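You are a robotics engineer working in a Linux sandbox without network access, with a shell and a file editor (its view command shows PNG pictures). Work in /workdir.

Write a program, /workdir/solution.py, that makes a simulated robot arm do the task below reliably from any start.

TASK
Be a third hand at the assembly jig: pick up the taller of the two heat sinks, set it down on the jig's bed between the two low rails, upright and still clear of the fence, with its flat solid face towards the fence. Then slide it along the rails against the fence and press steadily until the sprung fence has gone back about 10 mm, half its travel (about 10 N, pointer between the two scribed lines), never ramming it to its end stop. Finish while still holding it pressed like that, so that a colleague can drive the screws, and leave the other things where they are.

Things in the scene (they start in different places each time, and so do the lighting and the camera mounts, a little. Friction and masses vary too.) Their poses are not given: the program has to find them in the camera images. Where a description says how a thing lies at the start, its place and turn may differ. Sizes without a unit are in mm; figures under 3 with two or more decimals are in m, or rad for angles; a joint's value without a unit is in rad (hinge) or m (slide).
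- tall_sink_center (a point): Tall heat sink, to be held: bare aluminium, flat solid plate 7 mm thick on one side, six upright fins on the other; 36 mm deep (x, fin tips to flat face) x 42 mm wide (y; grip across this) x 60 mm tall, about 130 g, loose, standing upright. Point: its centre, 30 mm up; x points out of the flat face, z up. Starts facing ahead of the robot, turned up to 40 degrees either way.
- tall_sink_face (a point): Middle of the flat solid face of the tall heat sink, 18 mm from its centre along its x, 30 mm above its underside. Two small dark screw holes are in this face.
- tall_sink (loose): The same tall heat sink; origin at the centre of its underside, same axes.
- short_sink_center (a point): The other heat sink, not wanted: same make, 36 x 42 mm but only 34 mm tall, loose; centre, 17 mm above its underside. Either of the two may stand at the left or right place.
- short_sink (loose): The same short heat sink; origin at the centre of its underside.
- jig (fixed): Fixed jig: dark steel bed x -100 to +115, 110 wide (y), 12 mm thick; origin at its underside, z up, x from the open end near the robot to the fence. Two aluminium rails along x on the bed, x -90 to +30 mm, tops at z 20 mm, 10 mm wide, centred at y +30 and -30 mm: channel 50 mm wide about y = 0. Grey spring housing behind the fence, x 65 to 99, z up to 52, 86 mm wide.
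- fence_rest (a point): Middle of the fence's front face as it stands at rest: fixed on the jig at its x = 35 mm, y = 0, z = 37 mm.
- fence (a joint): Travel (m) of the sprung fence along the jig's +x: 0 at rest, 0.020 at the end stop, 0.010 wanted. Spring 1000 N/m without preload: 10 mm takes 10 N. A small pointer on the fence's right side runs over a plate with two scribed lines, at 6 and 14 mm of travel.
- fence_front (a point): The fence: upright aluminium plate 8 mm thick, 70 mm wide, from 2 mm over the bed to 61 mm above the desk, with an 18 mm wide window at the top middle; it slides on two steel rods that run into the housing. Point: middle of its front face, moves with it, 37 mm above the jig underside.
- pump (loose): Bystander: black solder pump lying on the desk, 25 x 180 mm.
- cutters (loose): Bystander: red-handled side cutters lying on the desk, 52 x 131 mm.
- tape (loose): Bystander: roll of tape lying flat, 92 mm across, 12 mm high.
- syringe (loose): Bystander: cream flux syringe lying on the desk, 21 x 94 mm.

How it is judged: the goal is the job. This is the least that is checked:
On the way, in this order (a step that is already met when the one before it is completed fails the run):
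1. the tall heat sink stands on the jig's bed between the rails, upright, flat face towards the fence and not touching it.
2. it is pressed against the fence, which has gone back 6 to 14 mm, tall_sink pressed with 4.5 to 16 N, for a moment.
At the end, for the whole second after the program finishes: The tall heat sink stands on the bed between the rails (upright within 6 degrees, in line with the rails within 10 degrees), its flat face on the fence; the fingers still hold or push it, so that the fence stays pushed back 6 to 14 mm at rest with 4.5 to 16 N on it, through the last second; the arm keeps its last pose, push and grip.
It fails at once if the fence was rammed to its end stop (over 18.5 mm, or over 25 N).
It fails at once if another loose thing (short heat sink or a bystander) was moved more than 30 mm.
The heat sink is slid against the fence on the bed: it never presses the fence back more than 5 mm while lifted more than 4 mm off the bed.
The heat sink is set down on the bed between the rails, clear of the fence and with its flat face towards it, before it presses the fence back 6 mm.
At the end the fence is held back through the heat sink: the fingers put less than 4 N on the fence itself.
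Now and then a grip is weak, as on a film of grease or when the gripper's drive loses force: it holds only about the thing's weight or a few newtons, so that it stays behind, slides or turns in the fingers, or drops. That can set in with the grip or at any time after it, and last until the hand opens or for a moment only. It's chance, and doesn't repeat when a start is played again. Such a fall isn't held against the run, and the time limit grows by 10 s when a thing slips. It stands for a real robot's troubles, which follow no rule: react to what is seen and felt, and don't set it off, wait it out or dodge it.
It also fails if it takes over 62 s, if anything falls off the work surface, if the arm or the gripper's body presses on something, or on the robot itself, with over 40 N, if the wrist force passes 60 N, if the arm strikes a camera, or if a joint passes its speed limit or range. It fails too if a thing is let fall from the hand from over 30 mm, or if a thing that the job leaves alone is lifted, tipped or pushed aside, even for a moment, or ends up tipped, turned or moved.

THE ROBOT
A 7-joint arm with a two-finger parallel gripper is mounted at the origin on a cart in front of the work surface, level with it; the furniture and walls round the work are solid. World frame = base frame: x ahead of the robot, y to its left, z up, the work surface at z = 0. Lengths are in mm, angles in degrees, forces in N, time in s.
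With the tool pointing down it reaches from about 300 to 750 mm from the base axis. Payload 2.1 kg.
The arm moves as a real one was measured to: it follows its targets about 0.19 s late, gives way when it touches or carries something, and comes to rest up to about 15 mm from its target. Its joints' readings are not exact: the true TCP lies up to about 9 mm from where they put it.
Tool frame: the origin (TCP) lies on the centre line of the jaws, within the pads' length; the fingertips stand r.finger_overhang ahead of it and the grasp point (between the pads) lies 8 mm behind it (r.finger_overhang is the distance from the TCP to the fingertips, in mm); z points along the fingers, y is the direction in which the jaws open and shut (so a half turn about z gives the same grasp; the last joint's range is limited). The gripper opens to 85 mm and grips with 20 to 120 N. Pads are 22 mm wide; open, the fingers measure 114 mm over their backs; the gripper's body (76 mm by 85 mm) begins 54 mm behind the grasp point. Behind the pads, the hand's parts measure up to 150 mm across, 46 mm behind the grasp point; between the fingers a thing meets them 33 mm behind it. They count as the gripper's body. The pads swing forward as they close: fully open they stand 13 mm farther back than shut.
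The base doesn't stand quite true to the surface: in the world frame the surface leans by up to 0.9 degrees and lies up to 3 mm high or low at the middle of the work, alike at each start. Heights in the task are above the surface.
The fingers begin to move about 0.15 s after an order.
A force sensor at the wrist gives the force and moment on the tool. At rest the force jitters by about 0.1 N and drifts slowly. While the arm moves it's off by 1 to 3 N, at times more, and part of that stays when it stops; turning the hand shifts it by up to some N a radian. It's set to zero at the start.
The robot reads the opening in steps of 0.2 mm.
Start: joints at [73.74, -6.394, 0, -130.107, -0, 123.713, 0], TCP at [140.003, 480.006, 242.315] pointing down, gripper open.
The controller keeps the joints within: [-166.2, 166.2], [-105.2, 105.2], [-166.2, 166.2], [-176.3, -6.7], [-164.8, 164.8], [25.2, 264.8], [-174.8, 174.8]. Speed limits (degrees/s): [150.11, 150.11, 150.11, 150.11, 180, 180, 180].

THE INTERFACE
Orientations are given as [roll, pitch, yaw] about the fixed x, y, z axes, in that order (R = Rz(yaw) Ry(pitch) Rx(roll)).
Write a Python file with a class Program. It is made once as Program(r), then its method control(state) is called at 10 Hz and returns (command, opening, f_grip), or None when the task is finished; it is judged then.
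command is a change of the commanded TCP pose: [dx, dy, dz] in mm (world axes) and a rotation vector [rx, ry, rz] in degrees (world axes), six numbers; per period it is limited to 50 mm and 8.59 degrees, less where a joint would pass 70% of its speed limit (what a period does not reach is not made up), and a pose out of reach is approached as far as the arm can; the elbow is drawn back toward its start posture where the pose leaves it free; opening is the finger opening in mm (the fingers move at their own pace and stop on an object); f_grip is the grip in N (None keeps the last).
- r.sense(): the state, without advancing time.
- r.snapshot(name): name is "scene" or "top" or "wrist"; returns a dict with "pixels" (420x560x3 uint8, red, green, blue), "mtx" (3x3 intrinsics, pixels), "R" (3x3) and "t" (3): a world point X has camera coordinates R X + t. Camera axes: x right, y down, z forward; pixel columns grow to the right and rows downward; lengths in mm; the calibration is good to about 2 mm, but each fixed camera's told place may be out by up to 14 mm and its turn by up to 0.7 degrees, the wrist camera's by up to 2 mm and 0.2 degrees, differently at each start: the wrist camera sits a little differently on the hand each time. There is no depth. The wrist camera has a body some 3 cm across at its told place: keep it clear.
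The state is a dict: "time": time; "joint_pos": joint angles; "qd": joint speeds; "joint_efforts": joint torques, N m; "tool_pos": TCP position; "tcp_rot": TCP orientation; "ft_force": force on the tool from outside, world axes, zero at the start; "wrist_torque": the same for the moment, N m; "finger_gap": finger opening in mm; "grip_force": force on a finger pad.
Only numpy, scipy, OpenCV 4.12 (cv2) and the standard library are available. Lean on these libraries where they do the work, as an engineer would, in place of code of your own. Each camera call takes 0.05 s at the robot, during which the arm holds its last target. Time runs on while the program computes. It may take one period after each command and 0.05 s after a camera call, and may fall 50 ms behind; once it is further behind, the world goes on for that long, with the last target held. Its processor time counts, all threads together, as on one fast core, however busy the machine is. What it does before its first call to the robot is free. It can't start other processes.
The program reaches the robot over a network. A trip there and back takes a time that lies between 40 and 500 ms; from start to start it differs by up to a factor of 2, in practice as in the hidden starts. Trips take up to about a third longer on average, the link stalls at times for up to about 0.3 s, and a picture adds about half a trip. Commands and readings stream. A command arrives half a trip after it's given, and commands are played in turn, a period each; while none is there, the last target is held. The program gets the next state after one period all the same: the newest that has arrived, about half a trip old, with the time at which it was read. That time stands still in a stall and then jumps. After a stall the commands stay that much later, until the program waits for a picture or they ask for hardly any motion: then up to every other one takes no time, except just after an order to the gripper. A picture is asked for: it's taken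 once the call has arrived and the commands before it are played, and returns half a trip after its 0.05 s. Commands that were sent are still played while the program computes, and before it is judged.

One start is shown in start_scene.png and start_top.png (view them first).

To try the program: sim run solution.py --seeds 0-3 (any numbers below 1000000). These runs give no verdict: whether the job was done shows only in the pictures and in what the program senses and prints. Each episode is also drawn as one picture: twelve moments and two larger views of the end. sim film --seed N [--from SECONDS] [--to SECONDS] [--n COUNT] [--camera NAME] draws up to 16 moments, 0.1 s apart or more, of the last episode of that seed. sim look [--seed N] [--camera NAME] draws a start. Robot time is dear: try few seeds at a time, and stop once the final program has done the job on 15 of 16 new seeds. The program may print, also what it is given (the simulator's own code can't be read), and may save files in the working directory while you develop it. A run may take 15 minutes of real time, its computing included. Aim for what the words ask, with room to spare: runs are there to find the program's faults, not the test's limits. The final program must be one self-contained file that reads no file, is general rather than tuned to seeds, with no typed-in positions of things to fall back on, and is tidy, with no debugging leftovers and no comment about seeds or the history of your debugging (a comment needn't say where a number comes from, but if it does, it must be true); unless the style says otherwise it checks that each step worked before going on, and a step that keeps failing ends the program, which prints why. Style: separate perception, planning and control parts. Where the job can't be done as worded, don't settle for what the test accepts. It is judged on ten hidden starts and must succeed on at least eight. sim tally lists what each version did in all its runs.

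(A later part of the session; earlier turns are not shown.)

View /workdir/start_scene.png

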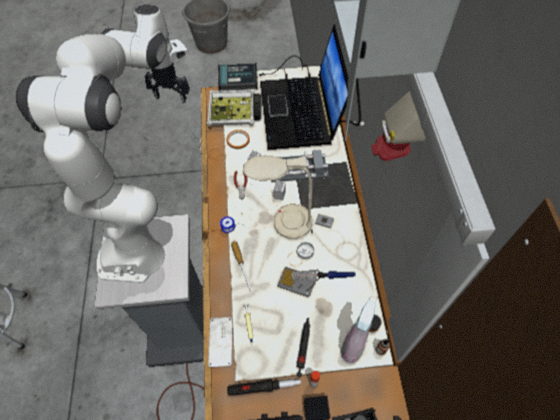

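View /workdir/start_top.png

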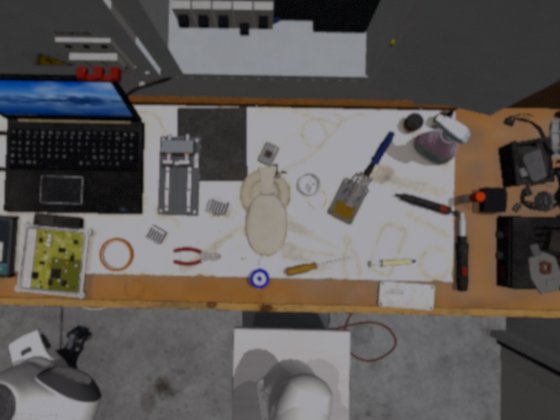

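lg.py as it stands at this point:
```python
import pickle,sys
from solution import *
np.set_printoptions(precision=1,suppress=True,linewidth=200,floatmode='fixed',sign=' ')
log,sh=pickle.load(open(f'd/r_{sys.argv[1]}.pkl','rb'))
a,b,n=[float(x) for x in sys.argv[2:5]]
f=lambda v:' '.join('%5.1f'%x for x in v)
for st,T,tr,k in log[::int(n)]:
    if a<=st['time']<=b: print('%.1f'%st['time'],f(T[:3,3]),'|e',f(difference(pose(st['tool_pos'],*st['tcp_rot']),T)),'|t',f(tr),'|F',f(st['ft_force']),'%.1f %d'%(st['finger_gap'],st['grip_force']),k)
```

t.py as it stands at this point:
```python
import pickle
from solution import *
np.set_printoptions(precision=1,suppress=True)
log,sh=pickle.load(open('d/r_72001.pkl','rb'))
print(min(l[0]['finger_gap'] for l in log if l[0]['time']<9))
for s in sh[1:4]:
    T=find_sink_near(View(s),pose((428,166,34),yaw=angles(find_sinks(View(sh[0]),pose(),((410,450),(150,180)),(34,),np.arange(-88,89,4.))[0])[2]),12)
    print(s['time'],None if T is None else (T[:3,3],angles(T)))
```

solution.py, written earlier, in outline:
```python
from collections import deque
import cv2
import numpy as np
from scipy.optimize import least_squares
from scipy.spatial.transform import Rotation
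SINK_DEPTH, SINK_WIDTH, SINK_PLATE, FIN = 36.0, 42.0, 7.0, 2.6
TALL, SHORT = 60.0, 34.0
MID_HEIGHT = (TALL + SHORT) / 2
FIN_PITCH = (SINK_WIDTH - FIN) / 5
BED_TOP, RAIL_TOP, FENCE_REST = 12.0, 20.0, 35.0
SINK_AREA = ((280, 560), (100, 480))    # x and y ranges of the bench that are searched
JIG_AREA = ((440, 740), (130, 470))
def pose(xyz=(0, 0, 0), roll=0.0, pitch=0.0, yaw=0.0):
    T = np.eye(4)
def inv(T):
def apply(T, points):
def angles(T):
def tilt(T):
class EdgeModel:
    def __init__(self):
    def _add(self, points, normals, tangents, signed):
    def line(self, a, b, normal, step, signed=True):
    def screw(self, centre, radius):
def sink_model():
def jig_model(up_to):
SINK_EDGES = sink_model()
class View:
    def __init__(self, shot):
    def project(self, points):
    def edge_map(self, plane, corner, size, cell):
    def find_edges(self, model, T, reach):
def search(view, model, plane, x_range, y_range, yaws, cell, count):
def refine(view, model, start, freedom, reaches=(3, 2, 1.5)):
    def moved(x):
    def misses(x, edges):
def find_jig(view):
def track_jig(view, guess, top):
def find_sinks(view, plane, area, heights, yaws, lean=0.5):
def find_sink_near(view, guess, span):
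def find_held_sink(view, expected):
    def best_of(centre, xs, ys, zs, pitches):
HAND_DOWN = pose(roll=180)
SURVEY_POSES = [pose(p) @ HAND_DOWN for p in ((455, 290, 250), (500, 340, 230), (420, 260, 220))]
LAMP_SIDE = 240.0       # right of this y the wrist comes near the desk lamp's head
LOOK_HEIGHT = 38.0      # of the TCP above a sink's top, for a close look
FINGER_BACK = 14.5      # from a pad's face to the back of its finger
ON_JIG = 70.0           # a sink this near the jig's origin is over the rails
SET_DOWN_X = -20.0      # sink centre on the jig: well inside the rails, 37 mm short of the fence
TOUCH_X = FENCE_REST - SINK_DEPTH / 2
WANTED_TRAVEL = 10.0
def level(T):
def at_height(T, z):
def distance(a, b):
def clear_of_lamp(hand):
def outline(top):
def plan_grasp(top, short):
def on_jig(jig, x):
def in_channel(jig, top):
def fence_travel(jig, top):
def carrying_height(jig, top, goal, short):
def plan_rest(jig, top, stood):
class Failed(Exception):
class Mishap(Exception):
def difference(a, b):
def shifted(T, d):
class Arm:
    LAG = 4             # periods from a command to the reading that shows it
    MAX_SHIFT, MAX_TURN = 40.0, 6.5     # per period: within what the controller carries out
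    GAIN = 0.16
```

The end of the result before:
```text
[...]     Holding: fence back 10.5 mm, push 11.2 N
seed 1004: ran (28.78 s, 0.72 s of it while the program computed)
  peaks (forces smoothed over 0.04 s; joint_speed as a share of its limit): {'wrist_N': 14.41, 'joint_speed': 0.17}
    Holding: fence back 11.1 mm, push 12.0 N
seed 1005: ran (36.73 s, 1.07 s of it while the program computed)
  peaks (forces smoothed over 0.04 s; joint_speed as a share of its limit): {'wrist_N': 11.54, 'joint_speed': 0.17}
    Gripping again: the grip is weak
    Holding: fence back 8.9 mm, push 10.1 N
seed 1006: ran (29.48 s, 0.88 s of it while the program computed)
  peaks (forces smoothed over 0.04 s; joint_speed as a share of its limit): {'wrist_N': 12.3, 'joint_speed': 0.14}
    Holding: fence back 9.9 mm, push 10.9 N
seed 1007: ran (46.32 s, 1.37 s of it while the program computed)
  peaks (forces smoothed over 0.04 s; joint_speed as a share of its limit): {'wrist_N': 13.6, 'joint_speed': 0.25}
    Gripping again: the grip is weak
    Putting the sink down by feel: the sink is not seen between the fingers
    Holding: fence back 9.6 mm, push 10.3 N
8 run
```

```bash
cd /workdir; sim run solution.py --seeds 1008-1015 | grep -v "printed"| cut -c1-170; sim film --seed 1007 --from 10 --to 28 --n 16 --camera wrist
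```

```text
seed 1008: ran (43.45 s, 2.17 s of it while the program computed)
  peaks (forces smoothed over 0.04 s; joint_speed as a share of its limit): {'wrist_N': 11.95, 'joint_speed': 0.31}
    Gripping again: the grip is weak
    Holding: fence back 9.6 mm, push 10.5 N
seed 1009: ran (29.73 s, 1.49 s of it while the program computed)
  peaks (forces smoothed over 0.04 s; joint_speed as a share of its limit): {'wrist_N': 13.39, 'joint_speed': 0.19}
    Holding: fence back 10.5 mm, push 11.3 N
seed 1010: ran (38.16 s, 1.31 s of it while the program computed)
  peaks (forces smoothed over 0.04 s; joint_speed as a share of its limit): {'wrist_N': 14.76, 'joint_speed': 0.16}
    Gripping again: the grip is weak
    Holding: fence back 11.1 mm, push 12.1 N
seed 1011: ran (30.09 s, 1.45 s of it while the program computed)
  peaks (forces smoothed over 0.04 s; joint_speed as a share of its limit): {'wrist_N': 11.7, 'joint_speed': 0.29}
    Holding: fence back 10.0 mm, push 10.4 N
seed 1012: ran (34.68 s, 1.56 s of it while the program computed)
  peaks (forces smoothed over 0.04 s; joint_speed as a share of its limit): {'wrist_N': 14.99, 'joint_speed': 0.18}
    Holding: fence back 9.8 mm, push 9.2 N
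seed 1013: ran (29.37 s, 0.72 s of it while the program computed)
  peaks (forces smoothed over 0.04 s; joint_speed as a share of its limit): {'wrist_N': 12.71, 'joint_speed': 0.2}
    Holding: fence back 10.4 mm, push 10.8 N
seed 1014: ran (28.33 s, 0.84 s of it while the program computed)
  peaks (forces smoothed over 0.04 s; joint_speed as a share of its limit): {'wrist_N': 12.52, 'joint_speed': 0.16}
    Holding: fence back 9.7 mm, push 10.9 N
seed 1015: ran (32.65 s, 1.64 s of it while the program computed)
  peaks (forces smoothed over 0.04 s; joint_speed as a share of its limit): {'wrist_N': 13.5, 'joint_speed': 0.22}
    Holding: fence back 10.3 mm, push 11.3 N
seed 1008 drawn, picture: /workdir/pics/film_41_1008.png
seed 1009 drawn, picture: /workdir/pics/film_41_1009.png
seed 1010 drawn, picture: /workdir/pics/film_41_1010.png
seed 1011 drawn, picture: /workdir/pics/film_41_1011.png
seed 1012 drawn, picture: /workdir/pics/film_41_1012.png
seed 1013 drawn, picture: /workdir/pics/film_41_1013.png
seed 1014 drawn, picture: /workdir/pics/film_41_1014.png
seed 1015 drawn, picture: /workdir/pics/film_41_1015.png
8 run
picture: /workdir/pics/part_1_1007.png
```

```bash
cd /workdir; python3 - <<'E'
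import cv2,numpy as np,glob,subprocess
W=[];T=[]
for s in range(1000,1016):
    im=cv2.imread(glob.glob(f'pics/film_*_{s}.png')[0]); w=cv2.resize(im[675:,:600],(480,360),interpolation=cv2.INTER_AREA)
    cv2.putText(w,str(s),(380,25),0,.8,(0,0,255),2); W.append(w)
    f=subprocess.run(f'sim film --seed {s} --from 0 --n 2 --camera top',shell=True,capture_output=True,text=True).stdout.split()[-1]
    t=cv2.imread(f); h,w2=t.shape[0],t.shape[1]//2
    if s==1000: print(t.shape)
    T.append(t)
cv2.imwrite('a.png',np.vstack([np.hstack(W[i:i+4]) for i in range(0,16,4)]))
cv2.imwrite('c.png',T[0])
import pickle;pickle.dump(T,open('d/T.pkl','wb'))
E
sim tally
```

View /workdir/a.png

View /workdir/pics/part_1_1007.png

View /workdir/c.png

```text
(450, 1200, 3)
version 1, p0.py: 1 runs, on seeds 0; peak wrist force 0 N, highest fall 0 mm, largest shift of a thing to be left alone 0 mm
version 2, p1.py: 3 runs, on seeds 0-2; peak wrist force 0 N, highest fall 0 mm, largest shift of a thing to be left alone 0 mm
version 3, dbg.py: 2 runs, on seeds 0,2; peak wrist force 11 N, highest fall 0 mm, largest shift of a thing to be left alone 0 mm
version 4, dbg.py: 4 runs, on seeds 0-1,16,23; peak wrist force 11 N, highest fall 0 mm, largest shift of a thing to be left alone 0 mm
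version 5, dbg.py: 8 runs, on seeds 3-4,7-9,14,27,31; peak wrist force 14 N, highest fall 0 mm, largest shift of a thing to be left alone 0 mm
version 6, inj1.py: 2 runs, on seeds 3-4; peak wrist force 28 N, highest fall 24 mm, largest shift of a thing to be left alone 13 mm
version 7, inj2.py: 1 runs, on seeds 7; peak wrist force 13 N, highest fall 14 mm, largest shift of a thing to be left alone 0 mm
version 8, inj1.py: 3 runs, on seeds 3-4,27; peak wrist force 13 N, highest fall 27 mm, largest shift of a thing to be left alone 14 mm
version 9, inj3.py: 1 runs, on seeds 21; peak wrist force 11 N, highest fall 0 mm, largest shift of a thing to be left alone 0 mm
version 10, solution.py as it stands: 16 runs, on seeds 1000-1015; peak wrist force 15 N, highest fall 0 mm, largest shift of a thing to be left alone 0 mm
```

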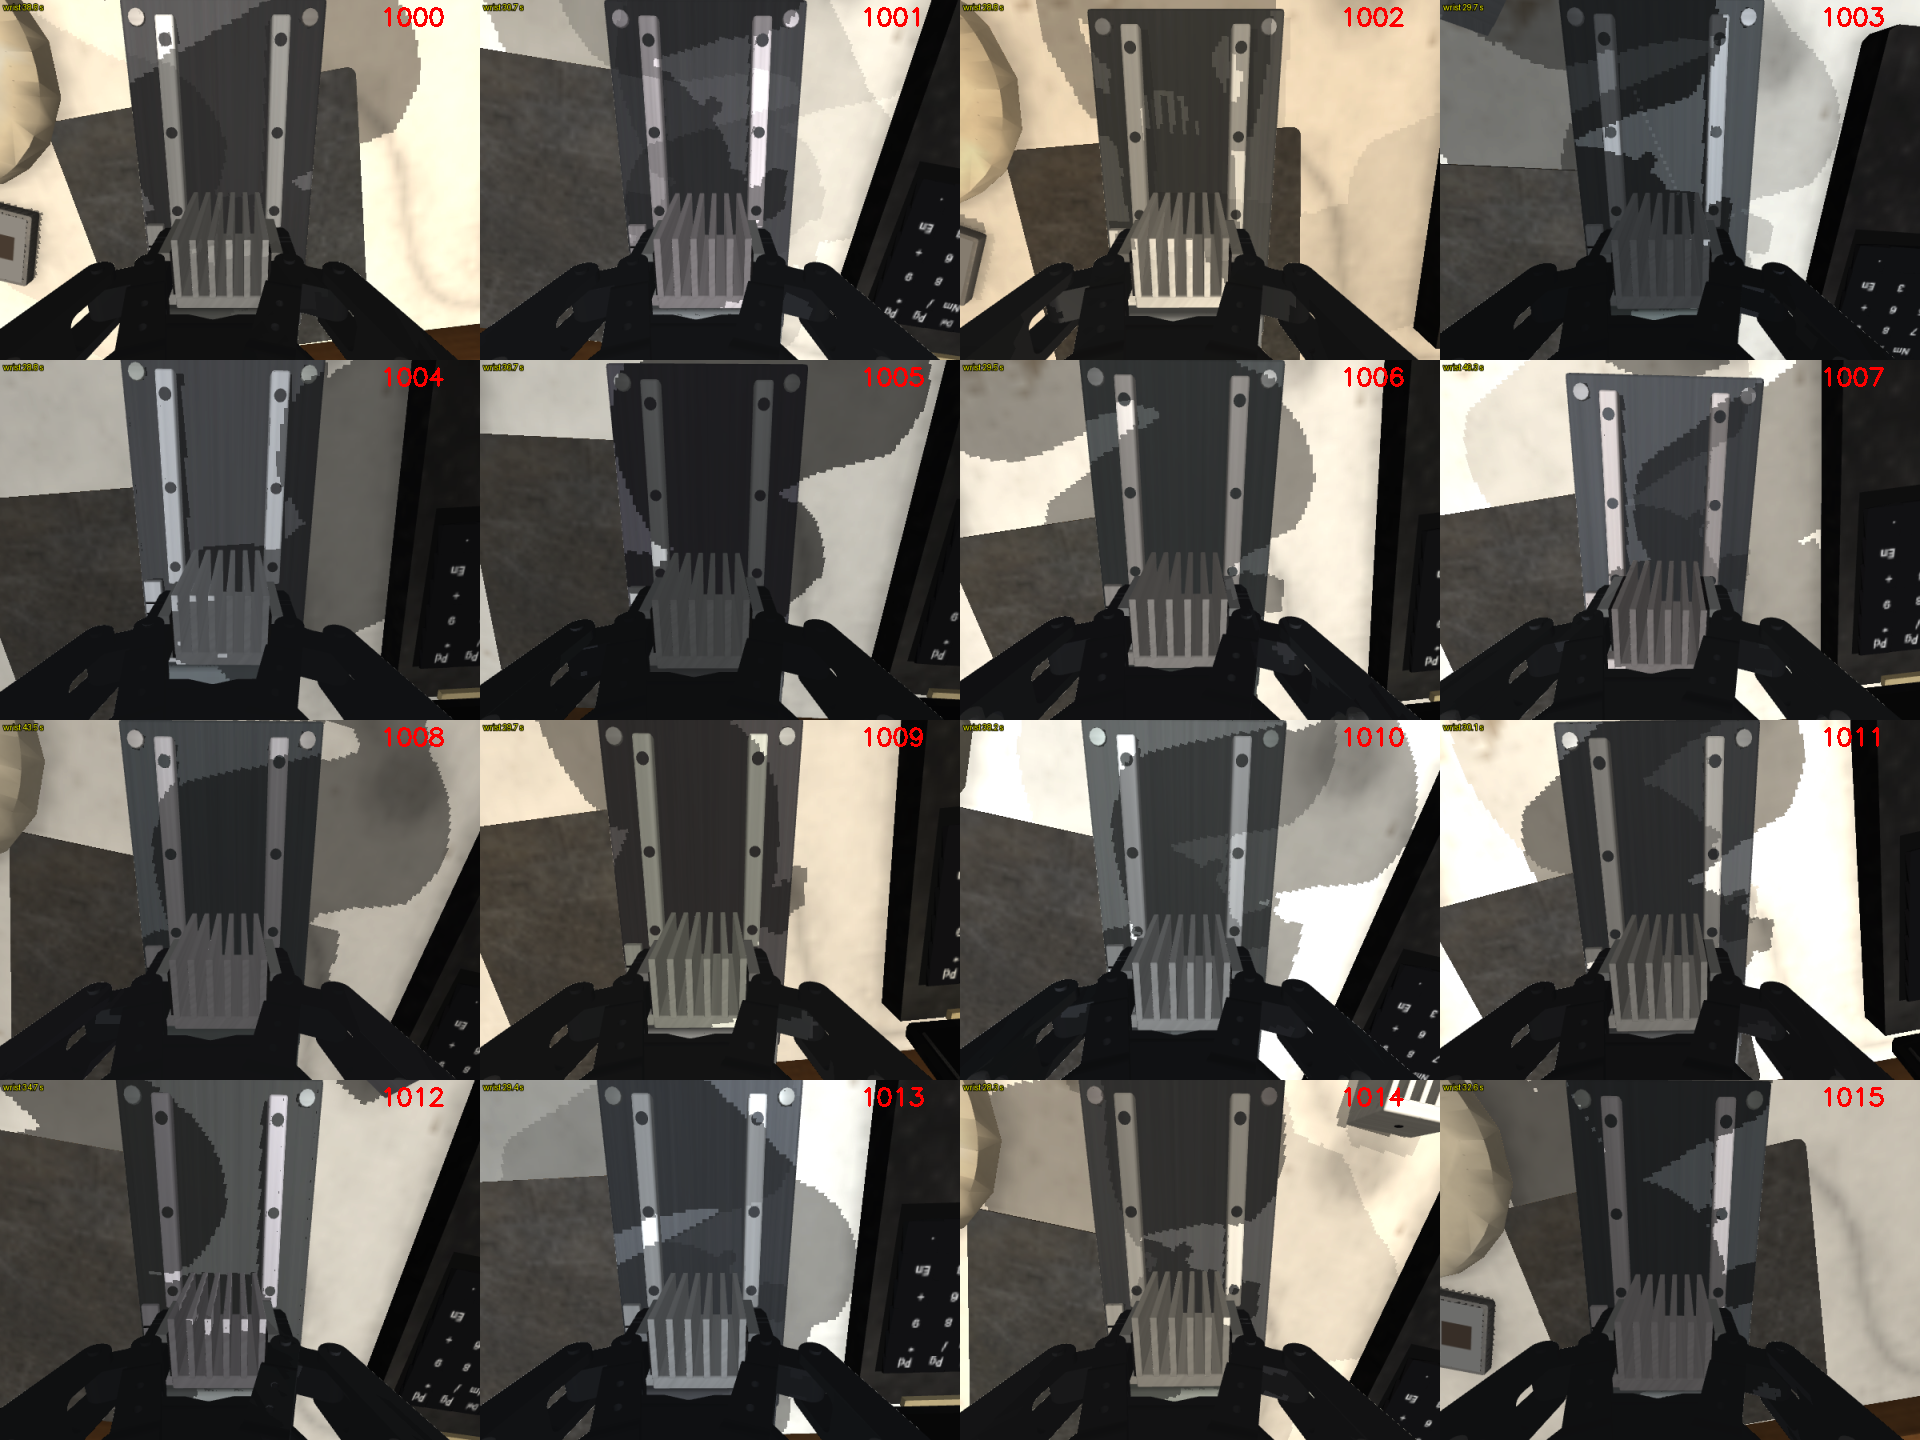

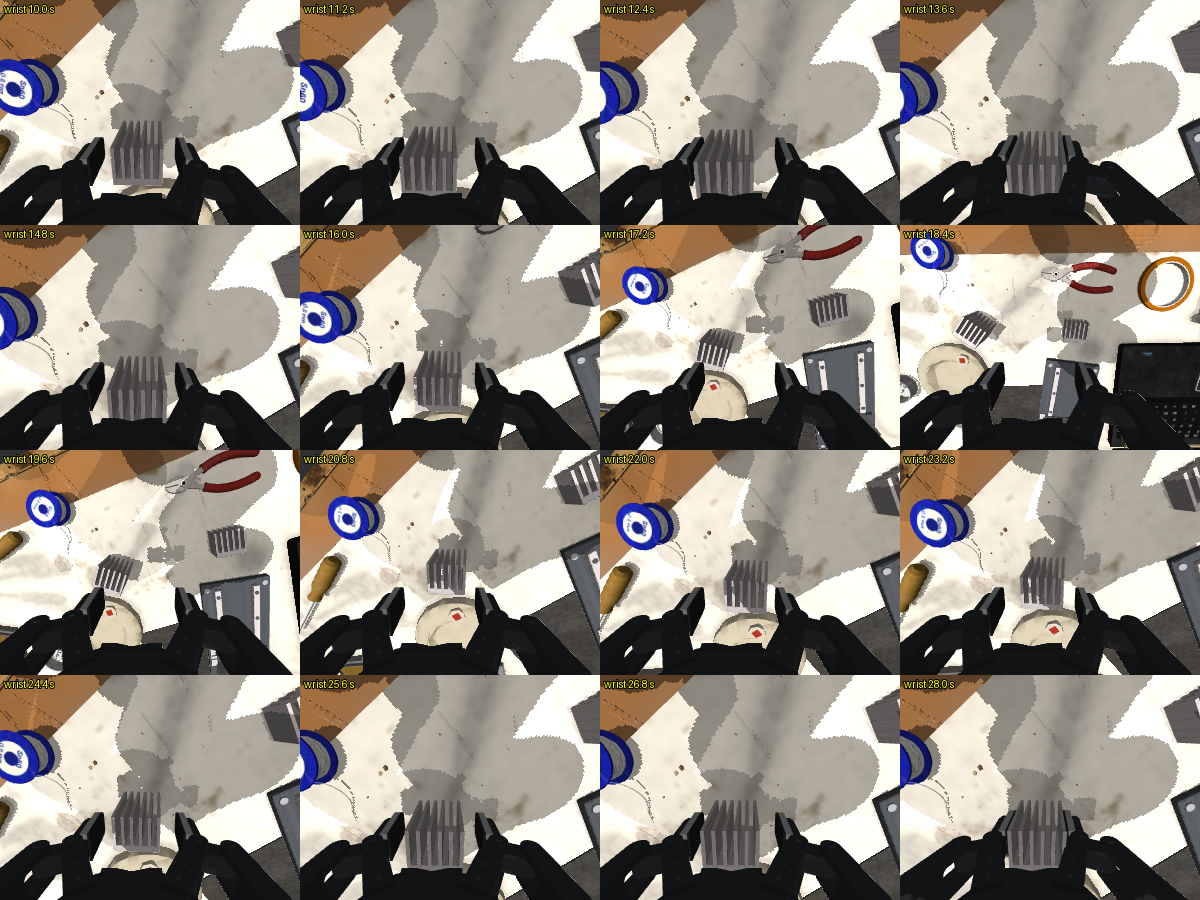

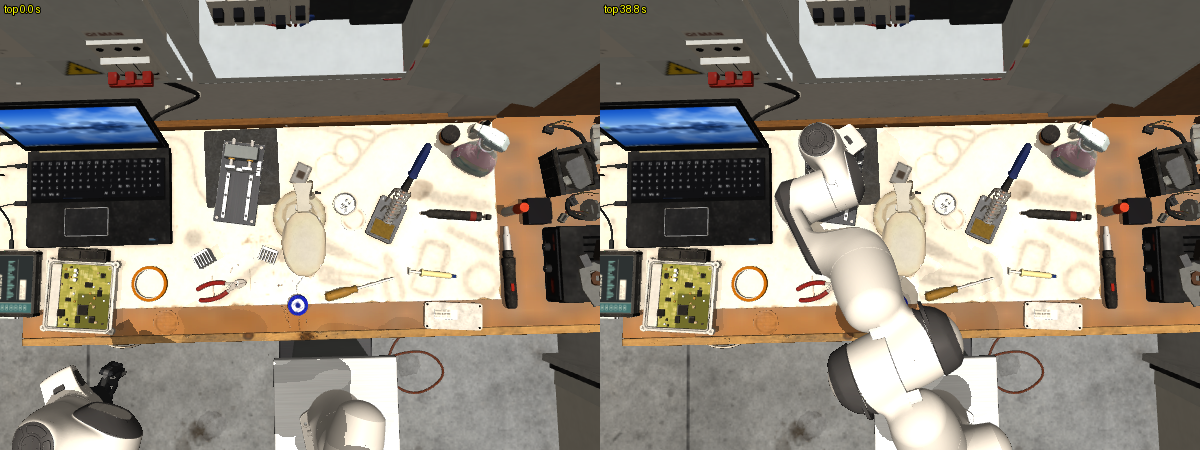

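```bash
cd /workdir; sim film --seed 1007 --from 8 --to 14 --n 4 --camera top; sim run dbg.py --seeds 1007 > o.txt; cut -c1-190 o.txt; python3 lg.py $(grep -o "log [0-9]*" o.txt | cut -d' ' -f2) 5 17 2
```

```text
picture: /workdir/pics/part_18_1007.png
seed 1007: ran (47.76 s, 2.26 s of it while the program computed)
  peaks (forces smoothed over 0.04 s; joint_speed as a share of its limit): {'wrist_N': 14.6, 'joint_speed': 0.26}
  printed:
    jig [600.  302.    0.8] [-0.5 -0.6 -8.8] tall [413.3 133.5  57.5] -39.0 short [431.3 318.5  28.5]
    12.9 held True [ 10.9   2.7 -31. ] [0.2 6.2 3.3] onjig [-158.9 -184.7   58.7] [  0.6  -5.3 -32.9] F [ 0.1 -0.   9.5] gap 41.6 72
    14.7 held None [ 10.9   2.7 -31. ] [0.2 6.2 3.3] onjig [-158.9 -184.7   58.7] [  0.6  -5.3 -32.9] F [ 0.4  0.6 -1.3] gap 41.6 70
    Gripping again: the sink is not seen between the fingers
    15.9 held None [ 10.9   2.7 -31. ] [0.2 6.2 3.3] onjig [-158.9 -184.7   58.7] [  0.6  -5.3 -32.9] F [ 0.1  0.7 -1.1] gap 41.6 70
    Putting the sink down by feel: the sink is not seen between the fingers
    28.6 held True [ -1.2   2.3 -29.6] [0.1 0.3 0.2] onjig [-180.9 -179.1   58. ] [ -0.3  -0.  -33. ] F [0.3 0.5 0.7] gap 41.4 72
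    30.4 held True [ -1.2   2.3 -29.6] [0.3 0.3 0.2] onjig [-182.6 -175.    91.2] [ -4.5  -3.2 -32.5] F [ 0.2  0.5 -1.2] gap 41.4 72
    33.9 held True [ -1.3   2.3 -29.5] [0.5 0.4 0.1] onjig [-17.4  -5.7  96.2] [ 0.1 -0.9 -0.7] F [ 0.2  0.5 -1.2] gap 41.4 72
    38.8 held True [ -1.4   2.3 -29.6] [0.6 0.6 0.1] onjig [-18.2   0.9  71.3] [ 0.2 -0.3 -0. ] F [-0.7  0.4  2.7] gap 41.4 72
    41.3 held True [ -1.4   2.3 -29.5] [0.4 0.6 0.1] onjig [11.1  2.  71.9] [-0.1 -0.2  0.1] F [-0.9  1.   2.5] gap 41.4 72
    46.0 held True [ -1.4   2.3 -29.5] [0.4 0.5 0.1] onjig [27.2  0.9 71.7] [-0.   1.3  0. ] F [-10.8   0.1   4.8] gap 41.4 73
    Holding: fence back 9.4 mm, push 10.7 N
    log 23189
seed 1007 drawn, picture: /workdir/pics/film_42_1007.png
1 run
5.2 414.5 138.2 100.1 |e  10.1  37.8  32.1   1.3   1.9   9.5 |t   0.0   0.0   0.0   0.0   0.0   0.0 |F   0.7   1.0  -0.1 64.0 0 grasp/move
5.3 413.3 133.5  95.5 |e   3.6  19.9  18.8   0.7   1.6   5.4 |t   0.0   0.0   0.0   0.0   0.0   0.0 |F  -0.1   1.4  -0.7 64.0 0 grasp/move
5.5 413.3 133.5  95.5 |e  -0.9   5.7   6.5   0.2   1.3   2.0 |t   0.0   0.0   0.0   0.0   0.0   0.0 |F   0.1  -8.6  -5.1 64.0 0 grasp/wait
5.8 413.3 133.5  95.5 |e  -1.2   5.5   5.1  -0.1   0.9   0.7 |t   0.0   0.0   0.0   0.0   0.0   0.0 |F   0.3   0.4   0.1 64.0 0 grasp/wait
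5.9 413.0 133.7  94.7 |e  -0.9   5.3   5.9  -0.1   0.8   0.4 |t   0.0   0.0   0.0   0.0   0.0   0.0 |F   0.3   0.6   0.3 64.0 0 grasp/move
6.4 411.4 135.1  89.0 |e   0.7   3.9  11.5  -0.1   0.8   0.3 |t   0.0   0.0   0.0   0.0   0.0   0.0 |F   0.3   0.6   0.2 64.0 0 grasp/move
6.6 409.1 137.0  81.0 |e   3.1   2.2  19.4  -0.0   0.7   0.2 |t   0.0   0.0   0.0   0.0   0.0   0.0 |F   0.5   0.5   0.3 64.0 0 grasp/move
6.8 407.5 138.4  75.4 |e   2.8   2.5  22.3   0.0   0.5   0.2 |t   0.0   0.0   0.0   0.0   0.0   0.0 |F   0.1   0.8   0.5 64.0 0 grasp/move
7.0 407.3 138.6  74.6 |e  -0.7   6.0  17.1   0.0   0.4   0.4 |t   0.0   0.0   0.0   0.0   0.0   0.0 |F   0.4   0.7   0.6 64.0 0 grasp/settle/wait
7.2 407.3 138.6  74.6 |e  -4.2   6.6   8.2  -0.0   0.7   0.5 |t   0.0   0.0   0.0   0.0   0.0   0.0 |F   0.3  -0.4   0.5 64.0 0 grasp/settle/wait
7.4 407.3 138.6  74.6 |e  -5.6   5.4   1.9  -0.1   1.0   0.4 |t   0.6  -0.6   0.0   0.0  -0.2  -0.1 |F   0.4   0.7   0.1 64.0 0 grasp/settle/wait
7.6 407.3 138.6  74.6 |e  -5.8   5.3   0.7  -0.2   1.1   0.4 |t   1.9  -1.9   0.0   0.1  -0.5  -0.2 |F   0.3   0.6   0.0 64.0 0 grasp/settle/wait
7.8 407.3 138.6  74.6 |e  -5.3   5.4   0.8  -0.1   0.9   0.4 |t   3.2  -3.2   0.0   0.1  -0.8  -0.3 |F   0.2   0.6   0.2 64.0 0 grasp/settle/wait
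8.0 407.3 138.6  74.6 |e  -4.2   5.5   0.8  -0.1   0.6   0.3 |t   4.5  -4.5   0.0   0.2  -1.0  -0.5 |F   0.4   0.5   0.2 64.0 0 grasp/settle/wait
8.2 407.3 138.6  74.6 |e  -3.1   5.6   0.9  -0.1   0.3   0.3 |t   5.6  -5.8   0.0   0.2  -1.1  -0.6 |F   0.0   0.5   0.2 64.0 0 grasp/settle/wait
8.4 407.3 138.6  74.6 |e  -2.3   5.8   0.9  -0.1   0.1   0.3 |t   6.4  -7.0   0.0   0.2  -1.2  -0.6 |F   0.1   0.8  -0.1 64.0 0 grasp/settle/wait
8.6 407.3 138.6  74.6 |e  -1.9   5.9   1.0  -0.1  -0.1   0.2 |t   7.0  -8.3   0.0   0.2  -1.2  -0.7 |F   0.3   0.4   0.0 64.0 0 grasp/settle/wait
8.8 407.3 138.6  74.6 |e  -1.7   6.0   1.0  -0.0  -0.1   0.2 |t   7.5  -9.6   0.0   0.3  -1.1  -0.8 |F   0.1   0.6   0.1 64.0 0 grasp/settle/wait
9.0 407.3 138.6  72.0 |e  -1.7   6.0   3.6  -0.4  -0.1   0.2 |t   8.1 -10.9   0.0   0.3  -1.1  -0.9 |F   0.1   0.4   0.0 64.0 0 grasp/move
9.2 407.3 138.6  64.7 |e  -1.6   6.0  10.9  -1.5  -0.1   0.2 |t   8.6 -12.2   0.0   0.3  -1.1  -0.9 |F   0.2   0.3   0.1 64.0 0 grasp/move
9.4 407.3 138.6  54.4 |e  -0.4   6.8  21.0  -2.9  -0.4   0.2 |t   8.9 -13.4   0.0   0.2  -1.0  -1.0 |F  -0.1   0.6   0.4 64.0 0 grasp/move
9.6 407.3 138.6  43.4 |e   0.1   7.6  27.6  -4.0  -0.9   0.1 |t   8.8 -14.7   0.0   0.2  -0.8  -1.1 |F   0.4   0.2   0.4 64.0 0 grasp/move
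9.8 407.3 138.6  34.4 |e  -1.5  10.4  27.2  -4.0  -0.8   0.1 |t   9.2 -16.0   0.0   0.3  -0.5  -1.1 |F  -0.3   0.2  -0.1 64.0 0 grasp/move
10.0 407.3 138.6  29.3 |e  -3.8  10.6  20.2  -2.8  -0.4  -0.0 |t  10.3 -17.3   0.0   0.2  -0.3  -1.2 |F  -0.5   0.7   1.2 64.0 0 grasp/move
10.1 407.3 138.6  28.6 |e  -4.2   2.8  11.5  -2.2   0.1  -0.3 |t  10.9 -17.8   0.0   0.2  -0.3  -1.1 |F   2.8 -11.1  -1.9 64.0 0 grasp/settle/wait
10.4 407.3 138.6  28.6 |e  -2.6   8.7   4.4  -1.0   0.0   0.4 |t  10.9 -17.8   0.0   0.2  -0.3  -1.1 |F   0.5   0.7   0.1 64.0 0 grasp/settle/wait
10.6 407.3 138.6  28.6 |e  -2.3   9.8   4.5  -0.8  -0.0   0.5 |t  11.3 -18.5  -0.6   0.4  -0.3  -1.2 |F   0.3   0.7   0.2 64.0 0 grasp/settle/wait
10.8 407.3 138.6  28.6 |e  -2.1  10.0   4.5  -0.7  -0.0   0.6 |t  12.0 -19.7  -1.9   0.6  -0.3  -1.4 |F   0.3   0.6   0.3 64.0 0 grasp/settle/wait
11.0 407.3 138.6  28.6 |e  -2.1  10.2   4.5  -0.7  -0.0   0.6 |t  12.6 -21.0  -3.2   0.8  -0.3  -1.6 |F   0.0   0.6   0.2 64.0 0 grasp/settle/wait
11.2 407.3 138.6  28.6 |e  -1.4  11.6   4.6  -0.5  -0.1   0.6 |t  13.2 -22.3  -4.5   1.0  -0.3  -1.8 |F   0.1   0.4   0.1 64.0 0 grasp/settle/wait
11.4 407.3 138.6  28.6 |e  -0.7  13.0   4.5  -0.2  -0.2   0.6 |t  13.4 -23.6  -5.8   1.1  -0.2  -1.9 |F   0.2   0.3  -0.1 64.0 0 grasp/settle/wait
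11.6 407.3 138.6  28.6 |e  -0.3  14.2   3.9   0.0  -0.2   0.5 |t  13.5 -24.9  -7.0   1.1  -0.1  -2.1 |F   0.2   0.6   0.4 64.0 0 grasp/settle/wait
11.8 407.3 138.6  28.6 |e  -0.1  14.9   3.1   0.2  -0.2   0.5 |t  13.6 -26.1  -8.1   1.0  -0.0  -2.3 |F   0.2   0.5  -0.2 64.0 0 grasp/settle/wait
12.0 407.3 138.6  28.6 |e  -0.1  15.1   2.1   0.2  -0.2   0.4 |t  13.6 -27.4  -8.8   1.0   0.0  -2.4 |F   0.2   0.5   0.2 64.0 0 grasp/settle/wait
12.2 407.3 138.6  28.6 |e  -0.3  14.9   1.2   0.2  -0.1   0.4 |t  13.6 -27.4  -8.8   1.0   0.0  -2.4 |F   0.4   0.4   0.2 64.0 0 grasp/fingers/wait
12.4 407.3 138.6  28.6 |e  -0.5  14.8   0.4   0.2  -0.1   0.4 |t  13.6 -27.4  -8.8   1.0   0.0  -2.4 |F   0.1   0.5   0.3 64.0 0 grasp/fingers/wait
12.6 407.3 138.6  28.6 |e  -0.7  14.7  -0.2   0.2  -0.0   0.4 |t  13.6 -27.4  -8.8   1.0   0.0  -2.4 |F   0.0   0.5   0.1 46.0 0 grasp/fingers/wait
12.8 407.3 138.6  28.6 |e   0.1  15.1   0.1   0.3  -0.1   0.3 |t  13.6 -27.4  -8.8   1.0   0.0  -2.4 |F  -0.2   0.1  14.9 41.6 71 grasp/fingers/wait
13.3 407.1 153.9  32.2 |e   0.2  -0.1  -3.5   0.3  -0.5   0.0 |t   0.0   0.0   6.0   0.0   0.0   0.0 |F   0.4  -2.0  14.6 41.6 71 bring_to/move
13.5 406.5 154.3  41.3 |e   0.8   0.2 -12.5   1.2  -1.7   0.2 |t   0.0   0.0   6.0   0.0   0.0   0.0 |F   0.5  -0.1   2.9 41.6 70 bring_to/move
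13.7 405.7 154.9  52.6 |e  -0.0  -0.6 -23.4   2.0  -2.7   0.4 |t   0.0   0.0   6.0   0.0   0.0   0.0 |F   0.5   0.6  -1.7 41.6 70 bring_to/move
13.9 405.0 155.4  61.7 |e  -0.4  -1.6 -26.6   2.3  -2.6   0.4 |t   0.0   0.0   6.0   0.0   0.0   0.0 |F   0.5   0.9  -1.3 41.6 70 bring_to/move
14.1 404.8 155.5  65.2 |e  -6.2   1.5 -23.2   1.7  -1.3   0.5 |t   0.0   0.0   6.0   0.0   0.0   0.0 |F   0.2   0.3  -0.9 41.6 70 bring_to/move
14.3 404.8 155.5  65.2 |e -10.4   5.8 -17.6   1.0  -0.0   0.5 |t   0.0   0.0   6.0   0.0   0.0   0.0 |F   0.4   1.1  -1.1 41.6 70 bring_to/wait
14.5 404.8 155.5  65.2 |e -12.0   7.2 -15.7   0.7   0.5   0.5 |t   0.0   0.0   6.0   0.0   0.0   0.0 |F   0.5   0.6  -1.2 41.6 70 bring_to/wait
14.7 392.6 162.7  49.7 |e   0.0   0.0   0.0   0.0   0.0   0.0 |t   0.0   0.0   0.0   0.0   0.0   0.0 |F   0.4   0.5  -1.3 41.6 70 let_go/wait
15.6 392.6 162.7  49.7 |e  -0.0   0.0   0.0  -0.0   0.0   0.0 |t   0.0   0.0   0.0   0.0   0.0   0.0 |F   0.4   0.5  -1.5 41.6 70 let_go/wait
15.8 392.6 162.7  49.7 |e  -0.9  -0.1  -1.0  -0.1   0.1   0.0 |t   0.0   0.0   0.0   0.0   0.0   0.0 |F   0.0   0.6  -1.1 41.6 70 let_go/wait
16.6 391.2 162.5  47.4 |e  -0.1  -0.0   0.5  -0.0   0.0   0.0 |t   0.0   0.0   0.0   0.0   0.0   0.0 |F   0.3   0.5  -1.3 41.6 70 let_go/put_down_by_feel
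16.8 391.2 162.5  45.5 |e  -0.2  -0.1   2.2  -0.0   0.0   0.0 |t   0.0   0.0   0.0   0.0   0.0   0.0 |F   0.4   0.4  -1.2 41.6 70 let_go/put_down_by_feel
```

View /workdir/pics/part_18_1007.png

```bash
cd /workdir; sim film --seed 1007 --from 8.5 --to 12.2 --n 2 --camera scene; cat > fk.py <<'E'
from solution import *
DH=[(0,333,0),(0,0,-90),(0,316,90),(82.5,0,90),(-82.5,384,-90),(0,0,90),(88,0,90)]
def fk(q):
    T=np.eye(4);F=[]
    for (a,d,al),t in zip(DH,q):
        T=T@pose(roll=al)@pose((a,0,0))@pose((0,0,d),yaw=t);F.append(T)
    return F
E
cat > t.py <<'E'
import pickle
from fk import *
np.set_printoptions(precision=1,suppress=True,linewidth=220)
log,_=pickle.load(open('d/r_23189.pkl','rb'))
st=log[0][0];print((inv(fk(st['joint_pos'])[6])@pose(st['tool_pos'],*st['tcp_rot'])))
for st,T,tr,k in log[::3]:
  if 5<st['time']<15 or 20<st['time']<32:
    F=fk(st['joint_pos']);print('%.1f'%st['time'],'e',st['tool_pos']-T[:3,3],'W',F[5][:3,3],'ax6',F[5][:3,2]*10,'O7',F[6][:3,3],'q',st['joint_pos'][[0,2,4]],'tau',st['joint_efforts'][[0,2,4]],'F',st['ft_force'][1].round(1))
E
python3 t.py
```

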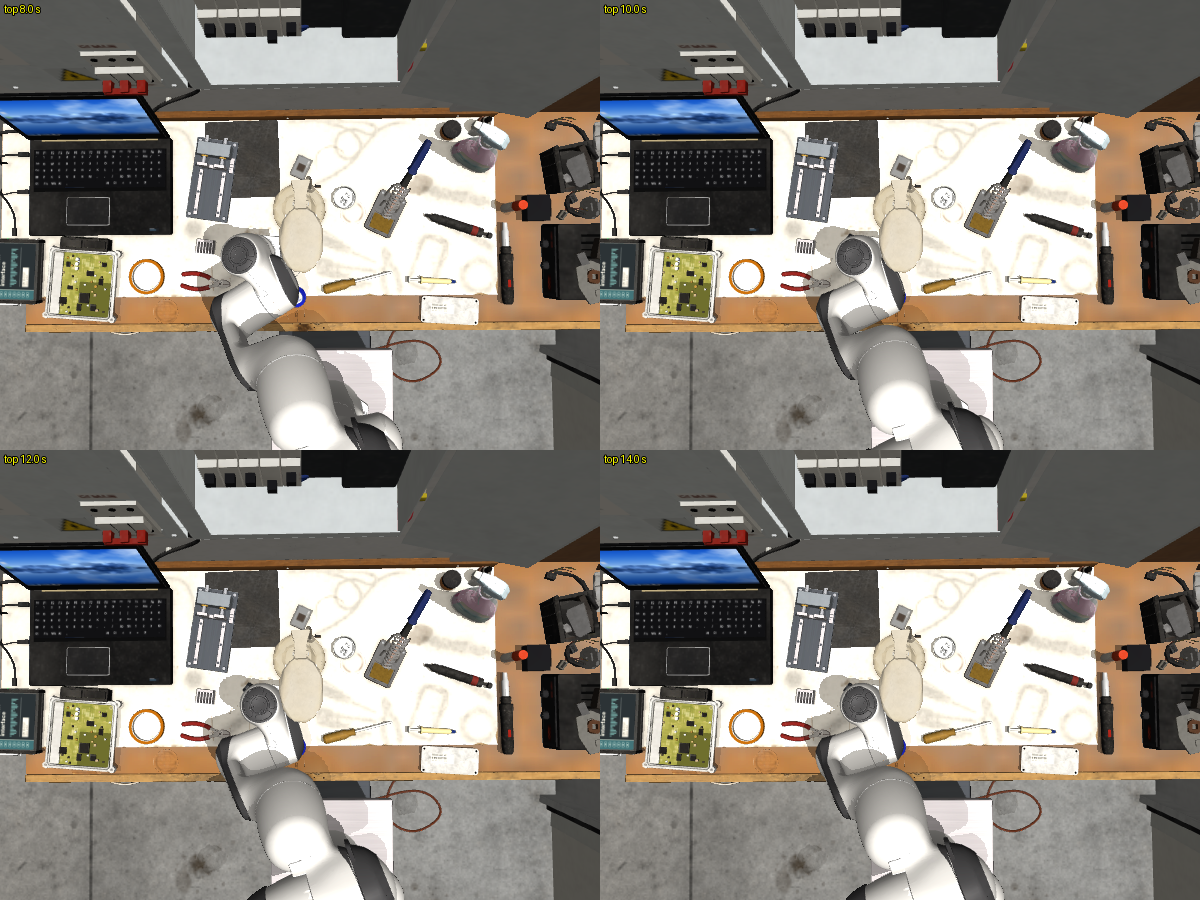

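```text
picture: /workdir/pics/part_19_1007.png
[[  1.    0.    0.    0. ]
 [ -0.    1.   -0.   -0. ]
 [ -0.    0.    1.  269.4]
 [  0.    0.    0.    1. ]]
5.2 e [ 6.8 29.4 26. ] W [347.9 149.2 396.2] ax6 [ 4.9 -8.7  0.8] O7 [424.5 192.2 390.5] q [ 33.5 -10.2  -8. ] tau [-0.3  0.4 -0.2] F 0.5
5.5 e [-0.9  5.7  6.5] W [340.3 129.2 375.9] ax6 [ 4.8 -8.7  1. ] O7 [417.3 171.3 369.4] q [ 31.  -10.2  -9.9] tau [-0.2  0.9 -0.1] F -8.6
5.8 e [-1.2  5.5  5.1] W [339.  129.2 374.2] ax6 [ 4.9 -8.6  1. ] O7 [415.6 172.1 367.9] q [ 30.5  -9.6 -10.5] tau [-1.7 -0.1 -0.1] F 0.6
6.4 e [ 0.7  3.9 11.5] W [339.  129.2 374.2] ax6 [ 4.9 -8.6  1. ] O7 [415.6 172.1 367.9] q [ 29.2  -8.4 -10.5] tau [-1.8 -0.  -0.1] F 0.6
6.7 e [ 3.5  1.9 21.9] W [337.8 129.3 373. ] ax6 [ 5.  -8.6  1. ] O7 [414.2 172.5 367. ] q [ 28.7  -7.8 -10.6] tau [-1.6  0.  -0.1] F 0.1
7.0 e [-0.7  6.  17.1] W [332.8 132.5 365. ] ax6 [ 5.1 -8.5  1. ] O7 [408.3 177.3 359.1] q [ 28.4  -6.7 -10.9] tau [-2.6 -0.9 -0.1] F 0.7
7.3 e [-5.3  5.7  3.7] W [330.8 132.5 352.3] ax6 [ 5.2 -8.5  1. ] O7 [406.  177.7 345.6] q [ 27.9  -6.1 -11. ] tau [-2.  -0.4 -0.2] F 0.4
7.6 e [-5.8  5.3  0.7] W [331.  132.4 349.5] ax6 [ 5.2 -8.5  1. ] O7 [406.2 177.5 342.6] q [ 27.4  -5.7 -11. ] tau [-2.  -0.4 -0.1] F 0.6
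7.9 e [-4.8  5.5  0.8] W [330.8 132.1 349.3] ax6 [ 5.2 -8.5  1. ] O7 [405.9 177.5 342.7] q [ 27.   -5.3 -11.3] tau [-2.6 -1.  -0.2] F 0.6
8.2 e [-3.1  5.6  0.9] W [330.6 131.5 348.9] ax6 [ 5.3 -8.4  1. ] O7 [405.3 177.6 342.8] q [ 26.6  -4.9 -11.8] tau [-3.1 -1.5 -0. ] F 0.5
8.5 e [-2.1  5.8  1. ] W [330.5 131.2 348.6] ax6 [ 5.3 -8.4  1. ] O7 [405.1 177.6 342.9] q [ 26.2  -4.6 -12. ] tau [-3.7 -2.1  0. ] F 0.5
8.8 e [-1.7  6.   1. ] W [330.5 131.1 348.5] ax6 [ 5.3 -8.4  1. ] O7 [405.  177.5 343. ] q [ 25.9  -4.3 -12.1] tau [-4.2 -2.6  0. ] F 0.6
9.1 e [-1.7  6.   6.8] W [330.5 131.1 348.5] ax6 [ 5.3 -8.4  1. ] O7 [405.1 177.5 343. ] q [ 25.6  -3.9 -12.1] tau [-4.8 -3.1  0.1] F 0.4
9.4 e [-0.4  6.8 21. ] W [330.3 130.8 347.9] ax6 [ 5.3 -8.4  1. ] O7 [404.9 177.2 342.9] q [ 25.2  -3.6 -12.1] tau [-5.8 -4.   1.1] F 0.6
9.7 e [-0.7  8.8 27.7] W [327.2 128.1 337.6] ax6 [ 5.2 -8.5  0.9] O7 [402.4 173.6 334.3] q [ 24.5  -3.2 -11.1] tau [-7.3 -5.4  2.1] F 0.6
10.0 e [-3.8 10.6 20.2] W [323.  123.5 320. ] ax6 [ 4.5 -8.9  0.5] O7 [401.6 163.1 318.5] q [23.3 -2.4 -6.4] tau [-6.1 -4.1  1.6] F 0.7
10.3 e [-3.2  7.1  4.6] W [323.1 117.9 303.4] ax6 [ 3.8 -9.2  0.2] O7 [404.3 151.7 302.5] q [21.2 -1.2 -2.8] tau [-7.8 -6.   2.6] F 0.2
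10.6 e [-2.3  9.8  4.5] W [323.3 119.2 302.9] ax6 [ 3.7 -9.3  0.1] O7 [404.9 152.1 302.5] q [20.9 -0.6 -1.8] tau [-8.2 -6.3  2.7] F 0.7
10.9 e [-2.2 10.1  4.5] W [323.3 119.3 302.9] ax6 [ 3.7 -9.3  0.1] O7 [405.  152.1 302.5] q [20.7 -0.5 -1.8] tau [-8.3 -6.2  2.7] F 0.5
11.2 e [-1.4 11.6  4.6] W [323.4 120.  302.7] ax6 [ 3.7 -9.3  0.1] O7 [405.3 152.3 302.6] q [20.4 -0.1 -1.3] tau [-9.3 -7.2  3. ] F 0.4
11.5 e [-0.4 13.7  4.3] W [323.6 121.  302. ] ax6 [ 3.6 -9.3  0. ] O7 [405.8 152.5 302.3] q [20.1  0.4 -0.6] tau [-10.2  -8.    3.2] F 0.5
11.8 e [-0.1 14.9  3.1] W [323.8 121.5 300.6] ax6 [ 3.5 -9.4 -0. ] O7 [406.1 152.6 301. ] q [19.8  0.8 -0.1] tau [-10.9  -8.6   3.4] F 0.5
12.1 e [-0.2 15.   1.7] W [323.9 121.6 299.3] ax6 [ 3.5 -9.4 -0. ] O7 [406.3 152.5 299.6] q [19.6  0.9  0. ] tau [-11.4  -9.    3.5] F 0.5
12.4 e [-0.5 14.8  0.4] W [324.  121.5 298.2] ax6 [ 3.5 -9.4 -0. ] O7 [406.4 152.4 298.4] q [19.6  1.   0. ] tau [-11.7  -9.4   3.4] F 0.5
12.7 e [ 0.1 15.1  0.3] W [324.3 121.6 298. ] ax6 [ 3.5 -9.4 -0. ] O7 [406.8 152.5 298.3] q [19.5  1.   0. ] tau [-11.7  -9.5   3.4] F 0.6
13.3 e [ 0.2 -0.1 -3.5] W [324.4 121.6 297.8] ax6 [ 3.5 -9.4 -0. ] O7 [406.9 152.4 298.1] q [19.4  1.1  0. ] tau [-11.8  -9.4   3.3] F -2.0
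13.6 e [  1.1   0.2 -18. ] W [324.3 122.4 298. ] ax6 [ 3.5 -9.4 -0. ] O7 [406.6 153.4 298.3] q [19.4  1.3  0. ] tau [ 0.2  0.4 -0.1] F 0.3
13.9 e [ -0.4  -1.6 -26.6] W [330.6 124.8 307.1] ax6 [ 3.5 -9.4 -0. ] O7 [412.8 156.  304.4] q [19.4  1.3 -0.1] tau [ 1.3  0.7 -0.5] F 0.9
14.2 e [ -8.5   3.7 -20.2] W [334.5 134.1 320.4] ax6 [ 3.8 -9.2  0. ] O7 [415.7 167.5 313.5] q [20.6  1.3 -0.6] tau [-1.4 -1.3 -0.5] F 1.2
14.5 e [-12.    7.2 -15.7] W [336.6 139.4 326.3] ax6 [ 3.9 -9.2  0. ] O7 [417.2 173.7 317.5] q [21.2  1.3 -0.6] tau [-1.7 -1.7 -0.5] F 0.6
20.0 e [  1.4   2.8 -41.9] W [341.  150.8 347.5] ax6 [ 4.7 -8.8  0.4] O7 [418.2 190.9 334.7] q [23.1  0.8 -4.5] tau [ 1.1 -0.1 -0.3] F 0.1
20.3 e [  1.2   0.9 -19.5] W [342.1 157.4 376.1] ax6 [ 5.  -8.6  0.6] O7 [417.6 200.2 361.8] q [23.9  0.8 -6.5] tau [ 1.1  0.1 -0.3] F 0.4
20.6 e [ -0.9 -21.2 -23.1] W [342.  160.  387.7] ax6 [ 5.1 -8.6  0.7] O7 [417.  203.6 372.9] q [24.3  0.8 -7.2] tau [ 1.4  0.5 -0.2] F 0.7
20.9 e [ -1.9 -47.6 -42. ] W [339.9 168.1 393.8] ax6 [ 5.3 -8.4  0.8] O7 [414.2 213.5 380.5] q [25.4  0.9 -7.3] tau [1.7 1.8 0.7] F 0.8
21.2 e [  0.6 -49.4 -41.7] W [333.1 188.  414.5] ax6 [ 5.6 -8.3  0.7] O7 [405.9 236.7 406.5] q [27.5  1.9 -6.2] tau [1.3 1.1 1.4] F 2.0
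21.5 e [  2.7 -26.6 -24.4] W [326.4 207.1 437. ] ax6 [ 5.7 -8.2  0.4] O7 [398.8 257.1 434.7] q [29.8  2.6 -3.3] tau [0.8 0.7 1.4] F 0.4
21.8 e [ 4.7 -4.5 -8.4] W [324.5 218.4 450.3] ax6 [ 5.7 -8.2  0.2] O7 [396.8 268.5 451. ] q [31.3  2.6 -1.2] tau [0.7 0.3 1.4] F 0.0
22.1 e [ 4.9 -0.5 -5.6] W [324.5 219.7 451.4] ax6 [ 5.7 -8.2  0.2] O7 [396.8 269.8 452.3] q [31.4  2.6 -1. ] tau [1.2 0.2 1.5] F 0.6
22.9 e [ 4.5 23.9 13.2] W [324.3 219.9 451.4] ax6 [ 5.7 -8.2  0.2] O7 [396.6 270.1 452.3] q [31.5  2.6 -1. ] tau [ 0.4 -0.7  1.4] F 0.5
23.2 e [ 1.3 54.4 38. ] W [324.8 212.6 445.6] ax6 [ 5.6 -8.3  0.2] O7 [397.9 261.6 445. ] q [31.4  1.8 -1. ] tau [-1.1 -1.1 -0.2] F 1.2
23.5 e [-2.2 56.8 43.6] W [323.3 188.6 423.9] ax6 [ 5.4 -8.4  0.4] O7 [397.4 236.1 420.9] q [29.5  0.8 -3.4] tau [-0.8 -0.8 -0.1] F 0.5
23.8 e [-3.3 27.  21.5] W [322.9 157.1 391.6] ax6 [ 5.3 -8.5  0.8] O7 [397.6 203.4 386.2] q [26.4 -0.5 -7.5] tau [-0.2 -0.3 -0.2] F -0.0
24.1 e [-3.7  6.2  4.6] W [324.2 142.5 375.5] ax6 [ 5.3 -8.5  0.9] O7 [399.1 188.2 368.6] q [24.9 -1.1 -9.7] tau [ 0.2  0.  -0.2] F 1.1
24.4 e [-3.4  1.3  0.8] W [324.9 139.2 371.1] ax6 [ 5.2 -8.5  0.9] O7 [399.8 184.9 363.8] q [ 24.4  -1.2 -10.2] tau [-0.2 -0.2 -0.3] F 0.9
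25.2 e [-2.1 -1.1 11. ] W [324.9 139.2 371.1] ax6 [ 5.2 -8.5  0.9] O7 [399.8 184.9 363.9] q [ 24.5  -1.2 -10.2] tau [-0.5  0.2 -0.3] F 0.6
25.5 e [-0.8 -3.2 17.1] W [324.2 139.  366.8] ax6 [ 5.3 -8.4  1. ] O7 [398.9 185.1 359.9] q [ 24.4  -1.2 -10.5] tau [ 0.   0.8 -0.2] F 1.0
25.8 e [-1.8 -2.9  5.4] W [324.  139.  354.5] ax6 [ 5.4 -8.4  1. ] O7 [398.1 185.9 347.3] q [ 24.4  -1.2 -11. ] tau [ 0.3  1.2 -0.3] F 0.4
26.1 e [-2.4 -2.3  0.9] W [324.1 139.4 349.5] ax6 [ 5.4 -8.3  0.9] O7 [398.  186.7 342.1] q [ 24.4  -1.2 -11.2] tau [ 0.3  1.2 -0.3] F 0.6
26.4 e [-2.  -2.1 10.3] W [324.1 139.4 349.5] ax6 [ 5.4 -8.3  0.9] O7 [397.9 186.7 342.2] q [ 24.4  -1.2 -11.2] tau [ 0.3  1.2 -0.3] F 0.7
26.7 e [-0.1  0.6 22.8] W [322.2 138.5 344.9] ax6 [ 5.4 -8.3  0.9] O7 [395.9 186.1 339.3] q [ 24.4  -1.2 -11.2] tau [-0.6  0.3  0.6] F 0.3
27.0 e [-0.2  1.5 23.3] W [318.  133.6 329.4] ax6 [ 5.3 -8.4  0.8] O7 [392.6 180.2 326. ] q [ 24.   -1.2 -10.4] tau [-0.7  0.3  1.3] F 1.3
27.3 e [-0.1 -0.3 12.1] W [315.5 126.4 311.2] ax6 [ 4.6 -8.9  0.4] O7 [393.5 167.  309.8] q [23.  -1.2 -6.2] tau [-0.5  1.4  1.2] F 0.5
27.6 e [ 0.4 -1.8  1.7] W [315.  123.  300.3] ax6 [ 4.  -9.2  0.2] O7 [395.5 158.4 299.7] q [21.8 -0.5 -2.6] tau [-0.3  1.4  1.1] F 0.1
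27.9 e [ 0.3 -1.5  0.3] W [314.9 122.9 298.8] ax6 [ 3.9 -9.2  0.1] O7 [395.8 157.5 298.3] q [21.6 -0.3 -1.9] tau [-0.5  1.3  1.1] F 0.5
28.2 e [ 0.3 -1.3  0.3] W [314.8 123.  298.8] ax6 [ 3.9 -9.2  0.1] O7 [395.8 157.5 298.3] q [21.6 -0.3 -1.9] tau [-0.3  1.2  1.1] F 0.6
28.5 e [ 0.6 -1.2  0.6] W [314.8 123.  299. ] ax6 [ 3.9 -9.2  0.1] O7 [395.7 157.4 298.6] q [21.6 -0.3 -1.8] tau [-0.3  1.2  1. ] F 0.4
29.1 e [ 0.  -0.1 -7.4] W [314.8 123.  299. ] ax6 [ 3.9 -9.2  0.1] O7 [395.8 157.4 298.6] q [21.6 -0.3 -1.8] tau [0.  0.8 0.7] F 0.2
29.4 e [ -0.1  -0.4 -23.5] W [314.8 123.  299.2] ax6 [ 4.  -9.2  0.1] O7 [395.6 157.9 298.7] q [21.6 -0.3 -2.1] tau [ 1.3  0.4 -0.7] F 0.3
29.7 e [ -1.2   0.1 -25.7] W [318.3 127.3 310.3] ax6 [ 4.6 -8.9  0.4] O7 [396.5 167.8 307.7] q [22.1 -0.3 -6.1] tau [ 1.3 -0.2 -0.5] F 0.9
30.0 e [-1.   2.2 -9.3] W [321.8 135.2 329. ] ax6 [ 5.2 -8.5  0.7] O7 [396.9 180.9 324.2] q [23.2 -0.4 -9.7] tau [ 0.9 -0.4 -0.2] F 1.0
30.3 e [-1.2  1.9 -2.9] W [322.4 137.4 335.8] ax6 [ 5.4 -8.4  0.8] O7 [396.6 184.5 330.3] q [ 23.5  -0.4 -10.7] tau [ 0.9 -0.4 -0.3] F 0.5
30.9 e [-7.  -3.  -2.9] W [322.4 137.4 335.8] ax6 [ 5.4 -8.4  0.8] O7 [396.6 184.5 330.2] q [ 23.5  -0.4 -10.8] tau [ 1.  -0.3 -0.3] F 0.5
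31.2 e [-21.3 -15.2  -1.5] W [323.5 138.1 336.8] ax6 [ 5.4 -8.4  0.8] O7 [397.6 185.3 331.4] q [ 23.5  -0.4 -10.8] tau [ 1.4  0.4 -0.3] F 0.5
31.5 e [-35.6 -28.1   4.3] W [330.8 144.2 341.4] ax6 [ 5.4 -8.3  0.9] O7 [404.6 191.9 337.1] q [ 24.   -0.4 -10.8] tau [1.2 0.9 0.4] F 0.0
31.8 e [-42.9 -38.4   6.1] W [350.8 157.3 341.9] ax6 [ 5.5 -8.3  0.9] O7 [424.2 205.7 338.5] q [ 24.3  -0.2 -10.8] tau [1.2 1.5 1.3] F 0.7
```

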